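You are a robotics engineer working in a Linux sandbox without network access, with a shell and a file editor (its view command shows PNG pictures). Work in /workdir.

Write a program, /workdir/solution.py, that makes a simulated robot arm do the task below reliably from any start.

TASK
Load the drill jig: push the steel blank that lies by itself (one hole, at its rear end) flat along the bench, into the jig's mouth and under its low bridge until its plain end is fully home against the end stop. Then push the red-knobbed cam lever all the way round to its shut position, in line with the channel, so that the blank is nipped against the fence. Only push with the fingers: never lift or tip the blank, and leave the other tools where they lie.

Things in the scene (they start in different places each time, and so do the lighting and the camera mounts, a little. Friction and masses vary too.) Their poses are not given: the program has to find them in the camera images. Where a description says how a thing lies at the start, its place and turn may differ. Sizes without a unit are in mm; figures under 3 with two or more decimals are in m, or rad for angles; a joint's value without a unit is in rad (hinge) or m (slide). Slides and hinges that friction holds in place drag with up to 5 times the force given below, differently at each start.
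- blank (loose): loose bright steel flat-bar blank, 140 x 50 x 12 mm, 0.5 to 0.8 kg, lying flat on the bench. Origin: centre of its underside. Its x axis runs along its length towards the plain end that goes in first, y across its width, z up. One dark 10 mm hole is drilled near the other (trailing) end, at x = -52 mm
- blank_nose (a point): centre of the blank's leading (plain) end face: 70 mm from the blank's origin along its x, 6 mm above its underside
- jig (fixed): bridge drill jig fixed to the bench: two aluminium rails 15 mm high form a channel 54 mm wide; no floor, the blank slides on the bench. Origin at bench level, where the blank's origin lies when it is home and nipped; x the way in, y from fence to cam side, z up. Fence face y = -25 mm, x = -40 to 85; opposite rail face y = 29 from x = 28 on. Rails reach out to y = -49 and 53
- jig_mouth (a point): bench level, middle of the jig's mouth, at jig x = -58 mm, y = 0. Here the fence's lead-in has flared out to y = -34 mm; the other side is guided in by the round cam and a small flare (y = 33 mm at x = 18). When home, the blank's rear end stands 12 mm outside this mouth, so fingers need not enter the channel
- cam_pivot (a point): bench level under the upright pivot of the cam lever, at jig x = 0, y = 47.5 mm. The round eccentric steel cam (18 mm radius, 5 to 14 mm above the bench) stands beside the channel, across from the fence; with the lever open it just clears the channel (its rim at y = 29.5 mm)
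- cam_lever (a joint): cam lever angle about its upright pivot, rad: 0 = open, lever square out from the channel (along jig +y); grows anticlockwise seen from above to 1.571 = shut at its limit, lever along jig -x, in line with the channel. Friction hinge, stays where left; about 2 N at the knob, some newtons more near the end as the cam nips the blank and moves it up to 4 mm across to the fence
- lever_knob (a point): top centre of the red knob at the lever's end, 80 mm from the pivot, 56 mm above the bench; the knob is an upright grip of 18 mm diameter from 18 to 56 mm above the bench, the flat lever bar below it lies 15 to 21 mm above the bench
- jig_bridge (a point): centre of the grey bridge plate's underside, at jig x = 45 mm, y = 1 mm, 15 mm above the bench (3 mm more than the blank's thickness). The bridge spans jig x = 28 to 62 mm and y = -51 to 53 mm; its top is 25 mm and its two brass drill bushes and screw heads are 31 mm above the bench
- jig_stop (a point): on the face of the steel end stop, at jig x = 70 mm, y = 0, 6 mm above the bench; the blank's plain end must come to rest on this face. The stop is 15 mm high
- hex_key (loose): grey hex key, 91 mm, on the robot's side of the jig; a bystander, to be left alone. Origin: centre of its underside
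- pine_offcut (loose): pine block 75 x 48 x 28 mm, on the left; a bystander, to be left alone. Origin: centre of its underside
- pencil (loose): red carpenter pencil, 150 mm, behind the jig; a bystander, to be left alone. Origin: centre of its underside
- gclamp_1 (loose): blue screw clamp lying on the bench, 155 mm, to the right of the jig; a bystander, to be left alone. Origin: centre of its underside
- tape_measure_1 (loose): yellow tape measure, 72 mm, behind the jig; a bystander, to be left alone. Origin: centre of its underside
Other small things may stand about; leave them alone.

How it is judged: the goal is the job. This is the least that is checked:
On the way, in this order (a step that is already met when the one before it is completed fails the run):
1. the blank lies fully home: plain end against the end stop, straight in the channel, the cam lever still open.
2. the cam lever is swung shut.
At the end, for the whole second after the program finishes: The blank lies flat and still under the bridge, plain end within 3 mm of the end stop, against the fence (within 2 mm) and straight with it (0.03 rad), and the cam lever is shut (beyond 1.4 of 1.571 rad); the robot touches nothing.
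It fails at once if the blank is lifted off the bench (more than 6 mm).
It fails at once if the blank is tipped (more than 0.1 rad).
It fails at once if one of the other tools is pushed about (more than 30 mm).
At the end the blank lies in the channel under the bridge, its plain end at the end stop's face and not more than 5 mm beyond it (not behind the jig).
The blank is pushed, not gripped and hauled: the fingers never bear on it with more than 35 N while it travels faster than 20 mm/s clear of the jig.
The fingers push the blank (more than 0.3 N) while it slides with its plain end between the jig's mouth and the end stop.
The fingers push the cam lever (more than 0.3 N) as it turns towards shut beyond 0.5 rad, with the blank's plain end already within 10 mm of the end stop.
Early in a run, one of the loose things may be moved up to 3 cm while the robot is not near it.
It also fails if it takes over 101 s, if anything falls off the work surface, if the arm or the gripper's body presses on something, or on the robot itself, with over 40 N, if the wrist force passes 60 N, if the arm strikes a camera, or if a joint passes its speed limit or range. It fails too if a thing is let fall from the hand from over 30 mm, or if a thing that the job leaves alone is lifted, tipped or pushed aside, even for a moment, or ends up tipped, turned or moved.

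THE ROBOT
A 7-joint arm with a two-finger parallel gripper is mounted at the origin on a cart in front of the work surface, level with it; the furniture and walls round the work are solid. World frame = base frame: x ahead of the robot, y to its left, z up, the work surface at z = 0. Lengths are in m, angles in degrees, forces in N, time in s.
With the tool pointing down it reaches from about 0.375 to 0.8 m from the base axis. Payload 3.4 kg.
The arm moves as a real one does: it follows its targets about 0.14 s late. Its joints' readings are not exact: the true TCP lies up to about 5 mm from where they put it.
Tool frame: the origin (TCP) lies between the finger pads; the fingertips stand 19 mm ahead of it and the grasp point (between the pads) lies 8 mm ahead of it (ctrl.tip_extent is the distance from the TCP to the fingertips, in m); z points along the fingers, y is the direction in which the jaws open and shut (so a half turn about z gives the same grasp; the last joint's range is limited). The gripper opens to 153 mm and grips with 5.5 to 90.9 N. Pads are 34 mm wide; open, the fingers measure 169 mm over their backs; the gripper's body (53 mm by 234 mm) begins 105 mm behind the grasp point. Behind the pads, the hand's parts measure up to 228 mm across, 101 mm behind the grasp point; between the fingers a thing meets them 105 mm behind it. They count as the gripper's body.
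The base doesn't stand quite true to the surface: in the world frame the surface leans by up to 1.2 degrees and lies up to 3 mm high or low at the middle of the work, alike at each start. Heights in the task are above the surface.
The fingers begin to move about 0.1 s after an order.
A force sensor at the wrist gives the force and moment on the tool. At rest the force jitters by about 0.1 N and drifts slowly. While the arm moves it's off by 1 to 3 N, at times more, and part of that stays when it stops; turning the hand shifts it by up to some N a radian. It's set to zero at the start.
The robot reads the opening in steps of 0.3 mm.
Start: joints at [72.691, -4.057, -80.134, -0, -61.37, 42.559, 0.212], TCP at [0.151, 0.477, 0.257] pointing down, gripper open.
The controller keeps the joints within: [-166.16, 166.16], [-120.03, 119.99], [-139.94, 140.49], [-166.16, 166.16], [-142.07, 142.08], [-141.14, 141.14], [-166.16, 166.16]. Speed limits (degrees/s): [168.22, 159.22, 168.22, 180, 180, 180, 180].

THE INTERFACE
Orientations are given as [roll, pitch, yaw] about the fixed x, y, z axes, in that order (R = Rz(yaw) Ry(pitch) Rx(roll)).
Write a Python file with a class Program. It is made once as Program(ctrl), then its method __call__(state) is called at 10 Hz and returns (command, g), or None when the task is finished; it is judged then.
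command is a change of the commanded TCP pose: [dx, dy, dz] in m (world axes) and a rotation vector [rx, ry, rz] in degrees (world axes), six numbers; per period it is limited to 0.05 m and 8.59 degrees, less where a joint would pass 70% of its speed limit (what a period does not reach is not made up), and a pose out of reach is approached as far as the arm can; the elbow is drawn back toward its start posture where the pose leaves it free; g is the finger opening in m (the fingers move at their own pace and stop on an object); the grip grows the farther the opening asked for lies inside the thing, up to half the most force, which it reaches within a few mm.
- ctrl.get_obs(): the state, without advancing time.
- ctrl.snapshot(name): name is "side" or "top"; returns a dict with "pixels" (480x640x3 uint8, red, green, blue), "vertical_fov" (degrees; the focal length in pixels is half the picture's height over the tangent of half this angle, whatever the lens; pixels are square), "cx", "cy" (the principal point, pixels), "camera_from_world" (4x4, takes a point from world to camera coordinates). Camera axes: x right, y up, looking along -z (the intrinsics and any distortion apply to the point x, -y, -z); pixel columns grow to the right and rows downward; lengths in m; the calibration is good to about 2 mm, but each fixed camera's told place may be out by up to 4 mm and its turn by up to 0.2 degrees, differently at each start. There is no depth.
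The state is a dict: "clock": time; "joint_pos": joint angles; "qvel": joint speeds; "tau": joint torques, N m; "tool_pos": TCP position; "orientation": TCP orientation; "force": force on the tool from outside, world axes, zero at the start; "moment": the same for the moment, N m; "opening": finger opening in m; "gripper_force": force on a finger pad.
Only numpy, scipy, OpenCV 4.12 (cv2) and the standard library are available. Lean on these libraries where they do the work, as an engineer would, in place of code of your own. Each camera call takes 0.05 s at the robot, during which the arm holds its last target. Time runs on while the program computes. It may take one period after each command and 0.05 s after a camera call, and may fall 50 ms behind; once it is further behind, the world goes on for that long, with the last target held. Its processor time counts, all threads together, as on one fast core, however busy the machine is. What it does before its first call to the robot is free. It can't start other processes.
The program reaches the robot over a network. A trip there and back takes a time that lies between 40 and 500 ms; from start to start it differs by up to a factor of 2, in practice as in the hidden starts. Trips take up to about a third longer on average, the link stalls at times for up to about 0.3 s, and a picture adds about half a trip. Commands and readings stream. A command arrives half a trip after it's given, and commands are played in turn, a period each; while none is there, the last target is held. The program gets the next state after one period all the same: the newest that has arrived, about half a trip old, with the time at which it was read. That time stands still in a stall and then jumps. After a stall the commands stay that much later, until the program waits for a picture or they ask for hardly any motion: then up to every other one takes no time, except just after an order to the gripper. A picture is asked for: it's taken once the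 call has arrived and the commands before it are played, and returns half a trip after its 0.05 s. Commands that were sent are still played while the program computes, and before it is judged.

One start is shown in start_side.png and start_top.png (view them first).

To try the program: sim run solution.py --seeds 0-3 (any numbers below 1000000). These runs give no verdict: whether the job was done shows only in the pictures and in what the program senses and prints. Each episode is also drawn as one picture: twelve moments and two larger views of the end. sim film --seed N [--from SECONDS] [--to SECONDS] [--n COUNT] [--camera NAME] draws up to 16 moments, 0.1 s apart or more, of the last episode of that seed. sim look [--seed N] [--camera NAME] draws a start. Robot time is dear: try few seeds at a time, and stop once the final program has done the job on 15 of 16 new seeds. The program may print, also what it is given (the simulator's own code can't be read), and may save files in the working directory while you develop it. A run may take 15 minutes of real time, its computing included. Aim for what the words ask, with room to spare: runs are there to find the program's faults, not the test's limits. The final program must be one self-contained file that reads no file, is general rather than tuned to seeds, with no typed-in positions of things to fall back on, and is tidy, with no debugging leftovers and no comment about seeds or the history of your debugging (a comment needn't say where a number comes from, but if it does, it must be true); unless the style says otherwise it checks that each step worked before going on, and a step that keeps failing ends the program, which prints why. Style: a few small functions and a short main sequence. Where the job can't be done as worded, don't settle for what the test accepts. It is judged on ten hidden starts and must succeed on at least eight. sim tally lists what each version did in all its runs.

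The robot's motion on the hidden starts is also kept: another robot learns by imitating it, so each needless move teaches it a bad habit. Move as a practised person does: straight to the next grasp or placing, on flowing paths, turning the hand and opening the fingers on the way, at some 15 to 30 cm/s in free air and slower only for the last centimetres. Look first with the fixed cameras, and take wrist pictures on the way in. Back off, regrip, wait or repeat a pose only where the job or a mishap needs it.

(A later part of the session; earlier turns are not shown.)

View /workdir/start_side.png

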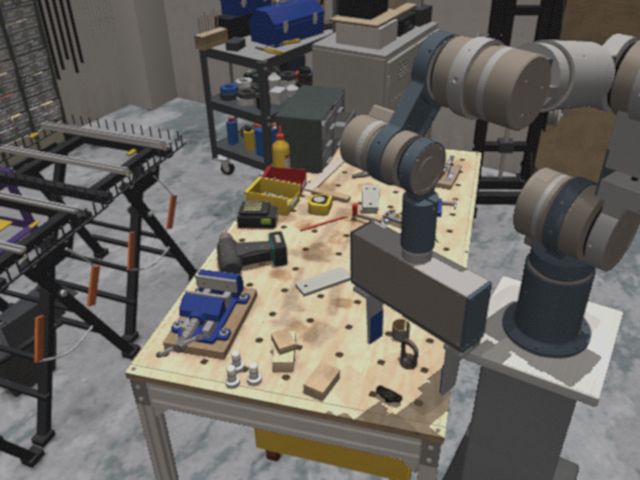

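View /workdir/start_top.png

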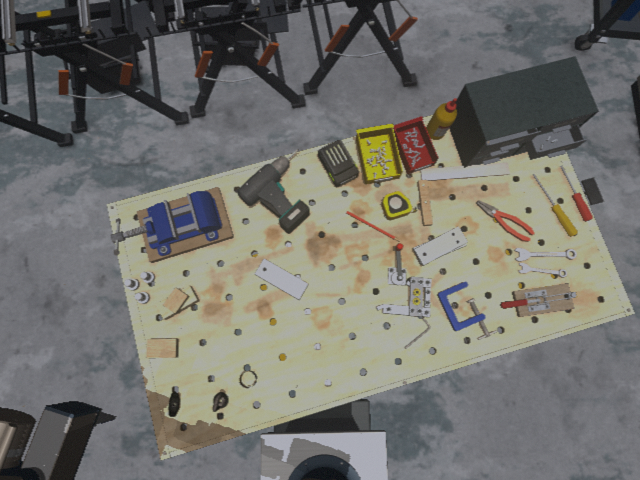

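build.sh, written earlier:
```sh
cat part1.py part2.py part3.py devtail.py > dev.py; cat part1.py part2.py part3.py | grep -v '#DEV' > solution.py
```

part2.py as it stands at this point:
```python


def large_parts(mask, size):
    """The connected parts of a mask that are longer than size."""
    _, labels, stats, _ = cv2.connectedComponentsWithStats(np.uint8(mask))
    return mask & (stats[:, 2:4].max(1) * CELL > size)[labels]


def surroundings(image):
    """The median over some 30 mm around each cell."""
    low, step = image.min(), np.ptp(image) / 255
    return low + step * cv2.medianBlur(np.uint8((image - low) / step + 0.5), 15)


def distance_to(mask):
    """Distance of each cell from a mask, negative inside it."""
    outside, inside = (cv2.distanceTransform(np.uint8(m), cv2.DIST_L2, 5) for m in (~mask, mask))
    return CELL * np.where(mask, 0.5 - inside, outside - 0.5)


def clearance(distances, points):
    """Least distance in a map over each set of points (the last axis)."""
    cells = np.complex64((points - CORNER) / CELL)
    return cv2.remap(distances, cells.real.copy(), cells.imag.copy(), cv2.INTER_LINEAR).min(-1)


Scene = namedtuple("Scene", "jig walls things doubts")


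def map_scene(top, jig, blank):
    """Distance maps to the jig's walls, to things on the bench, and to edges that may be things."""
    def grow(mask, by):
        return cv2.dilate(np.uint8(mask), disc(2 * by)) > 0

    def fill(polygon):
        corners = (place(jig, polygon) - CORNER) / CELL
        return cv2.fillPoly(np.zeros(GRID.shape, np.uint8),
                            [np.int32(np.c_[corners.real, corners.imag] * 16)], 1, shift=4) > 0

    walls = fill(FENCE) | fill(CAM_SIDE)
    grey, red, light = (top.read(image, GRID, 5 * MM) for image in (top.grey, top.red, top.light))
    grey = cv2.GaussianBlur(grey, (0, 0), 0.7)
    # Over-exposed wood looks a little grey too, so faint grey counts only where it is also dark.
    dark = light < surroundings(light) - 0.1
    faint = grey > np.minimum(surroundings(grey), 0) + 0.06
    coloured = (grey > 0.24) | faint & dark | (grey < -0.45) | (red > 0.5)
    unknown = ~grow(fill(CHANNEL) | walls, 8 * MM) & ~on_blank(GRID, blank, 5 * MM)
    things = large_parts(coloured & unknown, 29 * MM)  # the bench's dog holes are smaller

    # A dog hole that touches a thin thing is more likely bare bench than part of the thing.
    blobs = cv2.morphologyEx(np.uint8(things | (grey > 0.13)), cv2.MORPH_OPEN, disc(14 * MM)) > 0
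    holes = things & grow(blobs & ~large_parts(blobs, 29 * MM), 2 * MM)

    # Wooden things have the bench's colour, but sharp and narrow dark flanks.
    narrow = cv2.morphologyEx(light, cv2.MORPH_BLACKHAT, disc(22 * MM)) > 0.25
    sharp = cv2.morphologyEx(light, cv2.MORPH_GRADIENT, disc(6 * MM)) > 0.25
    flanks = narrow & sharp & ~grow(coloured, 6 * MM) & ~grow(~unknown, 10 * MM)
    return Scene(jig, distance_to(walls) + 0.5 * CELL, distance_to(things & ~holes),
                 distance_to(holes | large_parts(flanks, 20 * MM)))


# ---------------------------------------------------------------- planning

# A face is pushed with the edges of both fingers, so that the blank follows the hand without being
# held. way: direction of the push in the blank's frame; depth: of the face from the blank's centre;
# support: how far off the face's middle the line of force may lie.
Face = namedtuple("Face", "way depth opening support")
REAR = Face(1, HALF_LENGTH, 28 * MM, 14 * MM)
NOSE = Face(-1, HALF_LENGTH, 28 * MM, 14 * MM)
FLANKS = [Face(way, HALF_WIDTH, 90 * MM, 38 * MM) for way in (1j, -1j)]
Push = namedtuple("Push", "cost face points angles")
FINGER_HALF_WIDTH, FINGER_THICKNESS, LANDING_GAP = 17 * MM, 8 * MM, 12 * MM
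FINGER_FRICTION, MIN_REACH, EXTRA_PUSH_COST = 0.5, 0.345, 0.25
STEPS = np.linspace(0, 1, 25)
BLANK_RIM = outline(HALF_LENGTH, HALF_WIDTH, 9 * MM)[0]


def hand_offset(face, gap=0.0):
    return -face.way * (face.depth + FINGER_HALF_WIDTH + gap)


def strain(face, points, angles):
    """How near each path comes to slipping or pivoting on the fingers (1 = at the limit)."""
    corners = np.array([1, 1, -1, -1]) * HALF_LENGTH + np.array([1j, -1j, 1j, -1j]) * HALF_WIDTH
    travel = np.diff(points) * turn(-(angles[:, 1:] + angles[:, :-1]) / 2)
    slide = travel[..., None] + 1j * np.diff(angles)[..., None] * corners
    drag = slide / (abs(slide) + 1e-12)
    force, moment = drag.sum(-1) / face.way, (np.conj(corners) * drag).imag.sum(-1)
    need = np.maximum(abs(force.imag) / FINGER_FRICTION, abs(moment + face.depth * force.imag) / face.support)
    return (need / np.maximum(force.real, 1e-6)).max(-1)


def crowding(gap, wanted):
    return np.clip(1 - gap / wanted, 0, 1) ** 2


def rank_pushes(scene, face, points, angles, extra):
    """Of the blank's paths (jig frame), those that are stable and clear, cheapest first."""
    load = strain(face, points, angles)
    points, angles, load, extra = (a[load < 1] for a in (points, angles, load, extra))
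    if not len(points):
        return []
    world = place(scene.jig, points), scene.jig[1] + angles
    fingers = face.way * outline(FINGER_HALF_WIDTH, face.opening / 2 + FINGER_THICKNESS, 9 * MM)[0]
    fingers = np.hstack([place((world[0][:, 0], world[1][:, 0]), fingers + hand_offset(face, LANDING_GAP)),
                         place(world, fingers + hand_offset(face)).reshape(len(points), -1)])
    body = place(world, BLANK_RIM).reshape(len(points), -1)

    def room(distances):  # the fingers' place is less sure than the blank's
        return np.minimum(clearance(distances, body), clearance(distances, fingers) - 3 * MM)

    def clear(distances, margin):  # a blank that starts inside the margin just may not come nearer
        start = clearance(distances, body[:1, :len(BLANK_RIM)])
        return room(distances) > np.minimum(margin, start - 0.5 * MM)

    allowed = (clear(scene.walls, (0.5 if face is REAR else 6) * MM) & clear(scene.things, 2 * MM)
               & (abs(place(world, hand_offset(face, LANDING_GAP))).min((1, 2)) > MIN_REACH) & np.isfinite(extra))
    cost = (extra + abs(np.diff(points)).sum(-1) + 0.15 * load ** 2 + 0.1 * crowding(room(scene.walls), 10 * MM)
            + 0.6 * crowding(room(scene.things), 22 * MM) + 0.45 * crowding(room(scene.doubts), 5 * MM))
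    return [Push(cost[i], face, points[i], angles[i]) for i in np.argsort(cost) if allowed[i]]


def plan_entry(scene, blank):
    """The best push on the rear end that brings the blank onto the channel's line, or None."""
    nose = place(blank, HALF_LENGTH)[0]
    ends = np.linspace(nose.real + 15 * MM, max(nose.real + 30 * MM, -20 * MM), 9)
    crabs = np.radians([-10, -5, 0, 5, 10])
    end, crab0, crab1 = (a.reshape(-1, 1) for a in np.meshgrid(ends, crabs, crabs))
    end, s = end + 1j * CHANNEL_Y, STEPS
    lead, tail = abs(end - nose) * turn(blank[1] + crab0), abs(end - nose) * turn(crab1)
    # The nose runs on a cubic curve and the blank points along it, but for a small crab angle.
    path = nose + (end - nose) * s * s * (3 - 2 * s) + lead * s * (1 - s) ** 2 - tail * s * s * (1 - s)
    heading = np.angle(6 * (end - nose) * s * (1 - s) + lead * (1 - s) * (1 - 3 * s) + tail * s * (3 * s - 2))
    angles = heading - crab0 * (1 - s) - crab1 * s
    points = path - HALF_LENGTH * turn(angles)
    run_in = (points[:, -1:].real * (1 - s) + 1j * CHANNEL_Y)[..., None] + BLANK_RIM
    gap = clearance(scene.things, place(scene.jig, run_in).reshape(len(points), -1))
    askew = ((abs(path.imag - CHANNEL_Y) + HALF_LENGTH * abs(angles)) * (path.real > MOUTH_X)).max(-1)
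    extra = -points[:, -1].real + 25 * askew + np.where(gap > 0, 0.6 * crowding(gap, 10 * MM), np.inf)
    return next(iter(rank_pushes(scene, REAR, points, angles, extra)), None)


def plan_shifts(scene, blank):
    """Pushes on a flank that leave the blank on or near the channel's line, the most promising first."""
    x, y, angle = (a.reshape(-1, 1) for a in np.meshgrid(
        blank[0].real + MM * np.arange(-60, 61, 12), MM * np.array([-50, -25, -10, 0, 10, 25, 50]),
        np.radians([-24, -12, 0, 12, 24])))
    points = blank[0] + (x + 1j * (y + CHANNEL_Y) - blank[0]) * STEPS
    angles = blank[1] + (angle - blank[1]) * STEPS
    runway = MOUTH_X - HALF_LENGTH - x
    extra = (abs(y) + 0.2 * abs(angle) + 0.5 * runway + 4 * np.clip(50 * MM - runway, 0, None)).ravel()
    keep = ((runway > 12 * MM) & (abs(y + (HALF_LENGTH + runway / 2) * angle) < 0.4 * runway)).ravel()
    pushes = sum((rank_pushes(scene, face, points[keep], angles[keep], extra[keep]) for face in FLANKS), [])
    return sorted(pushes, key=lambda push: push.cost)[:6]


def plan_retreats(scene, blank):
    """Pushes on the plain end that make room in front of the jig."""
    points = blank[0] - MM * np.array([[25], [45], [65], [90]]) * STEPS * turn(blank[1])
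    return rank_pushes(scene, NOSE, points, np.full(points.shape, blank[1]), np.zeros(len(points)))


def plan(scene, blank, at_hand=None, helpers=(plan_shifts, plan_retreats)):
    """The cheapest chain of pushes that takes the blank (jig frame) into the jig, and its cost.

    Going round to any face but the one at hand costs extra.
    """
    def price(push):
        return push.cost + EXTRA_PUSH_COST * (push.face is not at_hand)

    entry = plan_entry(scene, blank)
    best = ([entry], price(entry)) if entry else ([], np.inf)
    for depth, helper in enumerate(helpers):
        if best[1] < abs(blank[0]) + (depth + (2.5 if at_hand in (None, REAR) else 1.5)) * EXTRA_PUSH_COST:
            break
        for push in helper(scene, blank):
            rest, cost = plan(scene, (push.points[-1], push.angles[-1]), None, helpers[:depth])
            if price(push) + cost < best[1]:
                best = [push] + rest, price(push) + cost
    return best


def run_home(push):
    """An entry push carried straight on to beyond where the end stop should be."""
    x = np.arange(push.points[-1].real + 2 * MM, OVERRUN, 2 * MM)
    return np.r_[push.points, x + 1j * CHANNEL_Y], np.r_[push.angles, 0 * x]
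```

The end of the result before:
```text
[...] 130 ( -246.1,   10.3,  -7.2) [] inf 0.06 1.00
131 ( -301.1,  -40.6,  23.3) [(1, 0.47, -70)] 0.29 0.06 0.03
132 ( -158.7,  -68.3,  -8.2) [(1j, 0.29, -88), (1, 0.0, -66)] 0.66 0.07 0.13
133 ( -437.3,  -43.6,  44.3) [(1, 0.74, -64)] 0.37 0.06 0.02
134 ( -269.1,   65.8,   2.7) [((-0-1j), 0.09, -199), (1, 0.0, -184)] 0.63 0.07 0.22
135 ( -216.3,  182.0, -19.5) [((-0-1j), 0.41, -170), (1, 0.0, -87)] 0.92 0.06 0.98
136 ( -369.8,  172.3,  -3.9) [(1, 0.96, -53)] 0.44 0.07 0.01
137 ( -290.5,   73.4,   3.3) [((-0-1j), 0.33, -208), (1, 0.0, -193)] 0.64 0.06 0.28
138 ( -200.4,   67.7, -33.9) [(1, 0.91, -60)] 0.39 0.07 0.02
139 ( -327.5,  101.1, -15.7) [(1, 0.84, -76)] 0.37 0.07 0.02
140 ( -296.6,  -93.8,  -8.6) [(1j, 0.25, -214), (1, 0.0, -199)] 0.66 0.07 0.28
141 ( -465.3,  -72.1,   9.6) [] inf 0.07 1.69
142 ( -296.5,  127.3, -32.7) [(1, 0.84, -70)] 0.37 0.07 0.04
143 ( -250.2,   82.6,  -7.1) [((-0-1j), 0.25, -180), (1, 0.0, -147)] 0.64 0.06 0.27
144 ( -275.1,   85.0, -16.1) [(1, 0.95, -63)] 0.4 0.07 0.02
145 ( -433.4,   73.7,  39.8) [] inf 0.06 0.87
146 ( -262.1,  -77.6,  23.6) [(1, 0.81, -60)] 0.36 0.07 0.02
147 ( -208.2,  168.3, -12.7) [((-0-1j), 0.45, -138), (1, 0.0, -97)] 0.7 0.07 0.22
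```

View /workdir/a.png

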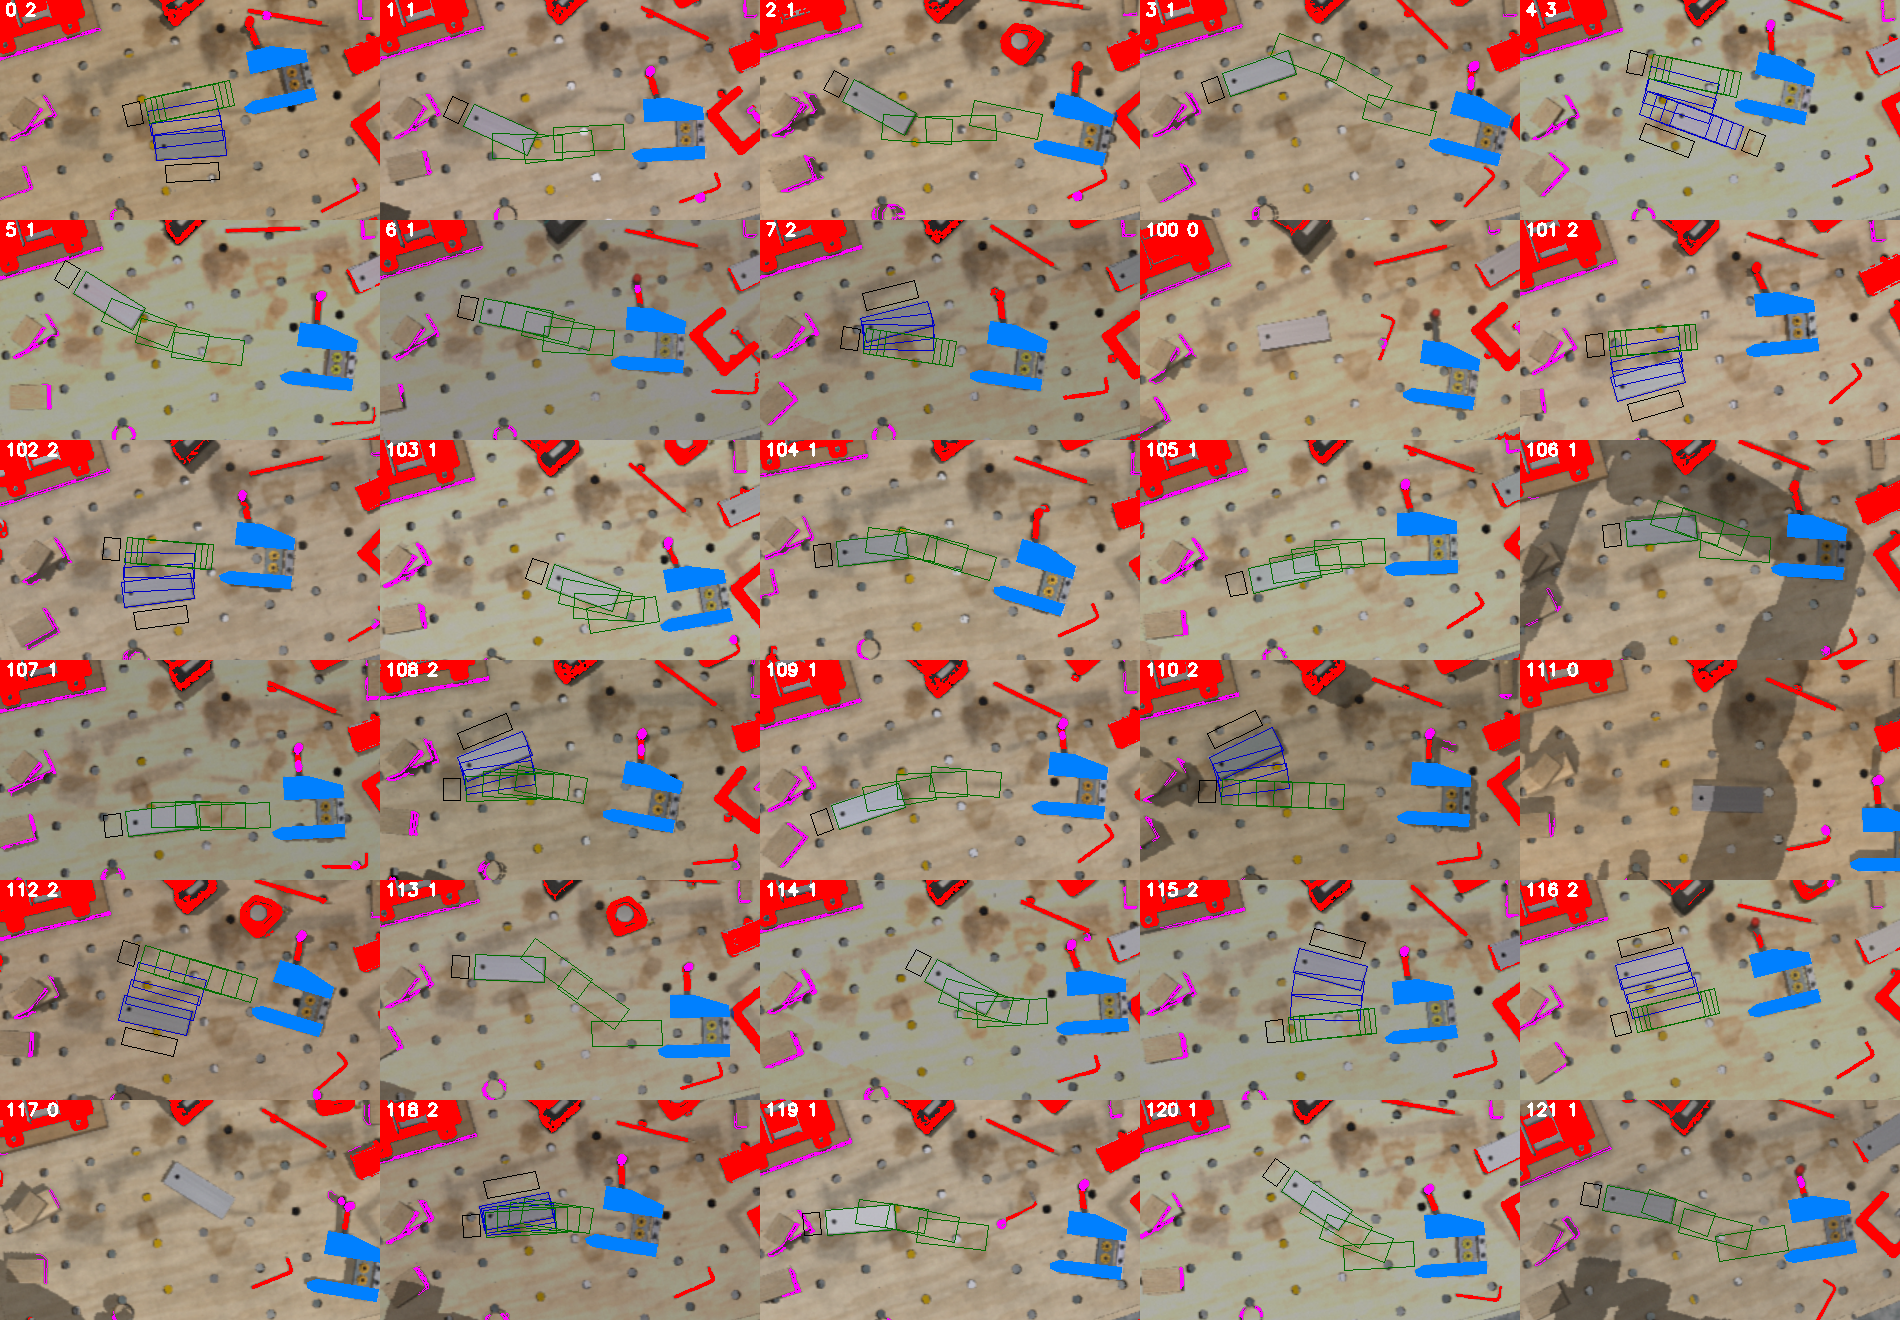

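```bash
cd /workdir; python3 - <<'E'
s=open('part2.py').read()
s=s.replace("""    fingers = face.way * outline(FINGER_HALF_WIDTH, face.opening / 2 + FINGER_THICKNESS, 9 * MM)[0]
    fingers = np.hstack([place((world[0][:, 0], world[1][:, 0]), fingers + hand_offset(face, LANDING_GAP)),
                         place(world, fingers + hand_offset(face)).reshape(len(points), -1)])
""","""    fingers = np.hstack([place((world[0][:, 0], world[1][:, 0]), finger_rim(face, LANDING_GAP)),
                         place(world, finger_rim(face)).reshape(len(points), -1)])
""")
s=s.replace('''def strain(''','''def finger_rim(face, gap=0.0):
    rim = outline(FINGER_HALF_WIDTH, face.opening / 2 + FINGER_THICKNESS, 9 * MM)[0]
    return hand_offset(face, gap) + face.way * rim


def strain(''')
s=s.replace("0.45 * crowding(room(scene.doubts), 5 * MM)","0.8 * crowding(room(scene.doubts), 6 * MM)")
s=s.replace("""    keep = ((runway""","""    next_landing = place(scene.jig, place((points[:, -1], angles[:, -1]), finger_rim(REAR, LANDING_GAP)))
    extra += sum(0.5 * crowding(clearance(m, next_landing), 20 * MM) for m in (scene.things, scene.doubts))
    keep = ((runway""")
open('part2.py','w').write(s)
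E
sh build.sh; python3 t3.py s | grep -E '^(5|110|119|108|135|133|109) '; for s in 4 103 119 136; do sim run dev.py --seeds $s > o$s.txt & done; wait; cat o4.txt o103.txt o119.txt o136.txt
```

```text
5 ( -417.3,   73.7, -25.3) [((-0-1j), 0.77, -359), (1, 0.13, -60)] 0.87 0.07 0.29
108 ( -293.5,   36.1,  32.2) [((-0-1j), 0.39, -199), (1, 0.31, -103)] 0.72 0.06 0.11
109 ( -385.3,  -63.8,  23.1) [(1, 0.32, -127)] 0.27 0.06 0.03
110 ( -365.7,   79.6,  27.3) [((-0-1j), 0.68, -271), (1, 0.0, -167)] 0.73 0.06 0.16
119 ( -445.7,    6.4,  11.6) [((-0-1j), 0.42, -351), (1, 0.43, -179)] 0.85 0.07 0.23
133 ( -437.3,  -43.6,  44.3) [(1, 0.74, -64)] 0.37 0.05 0.01
135 ( -216.3,  182.0, -19.5) [((-0-1j), 0.41, -170), (1, 0.0, -87)] 0.92 0.05 0.69
seed 4: ran (26.13 s, 1.02 s of it while the program computed)
  peaks (forces smoothed over 0.04 s; joint_speed as a share of its limit): {'wrist_N': 31.47, 'joint_speed': 0.48}
  printed:
    plan (-106.3-92j) -7.9 [(-1, 0.0), (1j, 0.28), (1, 0.0)]
    sight [ 0.6+1.2j -0.1+0.j ] (0.7+1.2j) 0.48
    plan (-105.4-90.9j) -7.9 [(-1, 0.0), (1j, 0.28), (1, 0.0)]
    plan (-169.8-81.9j) -7.9 [(1j, 0.28), (1, 0.0)]
    sight [ 3.7-2.7j -0.4+0.j ] (3.7-2.8j) 0.45
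    plan (-166.5-85.2j) -7.9 [(1j, 0.28), (1, 0.0)]
    plan (-166.5+1.5j) 0.0 [(1, 0.0)]
    sight [-2.4-7.2j  0.8+0.j ] (-2.4-7.7j) 0.48
    plan (-168.9-6.2j) 0.0 [(1, 0.93)]
    home True (0.9+1.6j)
    lever True 1.49 1.565
    The blank is home and the lever is shut.
    T 22.125
    END hole off (0.8-0.1j) lever 1.585
    LOG 17379487
seed 4 drawn, picture: /workdir/pics/film_15_4.png
1 run
seed 103: stopped at 6.57 s: the force at the wrist passed 60 N (6.57 s, 0.31 s of it while the program computed)
  peaks (forces smoothed over 0.04 s; joint_speed as a share of its limit): {'wrist_N': 60.31, 'joint_speed': 0.22}
  printed:
    plan (-197+66.5j) -30.2 [(1, 0.95)]
    sight [15.1-8.3j  0. +0.j ] (15.1-8.3j) 0.41
    plan (-188.1+51.7j) -30.2 [(1, 0.79)]
    home True (-88.9+1.3j)
    plan (-88.9+1.3j) -0.0 [(1, 0.16)]
seed 103 drawn, picture: /workdir/pics/film_16_103.png
1 run
seed 119: ran (26.26 s, 0.77 s of it while the program computed)
  peaks (forces smoothed over 0.04 s; joint_speed as a share of its limit): {'wrist_N': 34.4, 'joint_speed': 0.38}
  printed:
    plan (-445.8+6.1j) 11.9 [((-0-1j), 0.42), (1, 0.43)]
    sight [2.5+0.1j 0.1+0.j ] (2.4-0j) 0.7
    plan (-443.5+6.6j) 11.9 [((-0-1j), 0.41), (1, 0.43)]
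    plan (-419.5-48.5j) 12.0 [(1, 0.43)]
    sight [ 1.1+0.7j -0.1+0.j ] (1.4+0.7j) 0.55
    plan (-418.3-47.5j) 12.0 [(1, 0.43)]
    sight [-4.9-1.8j  0.7+0.j ] (-6.5-2.1j) 0.3
    home True (5.3+1.5j)
    lever True 1.565 1.595
    The blank is home and the lever is shut.
    T 21.725
    END hole off (0.4-0.6j) lever 1.595
    LOG 17383860
seed 119 drawn, picture: /workdir/pics/film_13_119.png
1 run
seed 136: ran (23.12 s, 0.27 s of it while the program computed)
  peaks (forces smoothed over 0.04 s; joint_speed as a share of its limit): {'wrist_N': 29.21, 'joint_speed': 0.4}
  printed:
    plan (-373.8+173.7j) -3.8 [(1, 0.95)]
    sight [-22.5-10.j   0.3 +0.j] (-22.5-10.1j) 0.44
    plan (-396.9+165.1j) -3.8 [(1, 0.85)]
    sight [-7.2-7.3j  0.3+0.j ] (-7.6-7.4j) 0.25
    home True (6.1+0.5j)
    lever True 1.605 1.635
    The blank is home and the lever is shut.
    T 18.5167
    END hole off (0.3-0.1j) lever 1.58
    LOG 17381128
seed 136 drawn, picture: /workdir/pics/film_14_136.png
1 run
```

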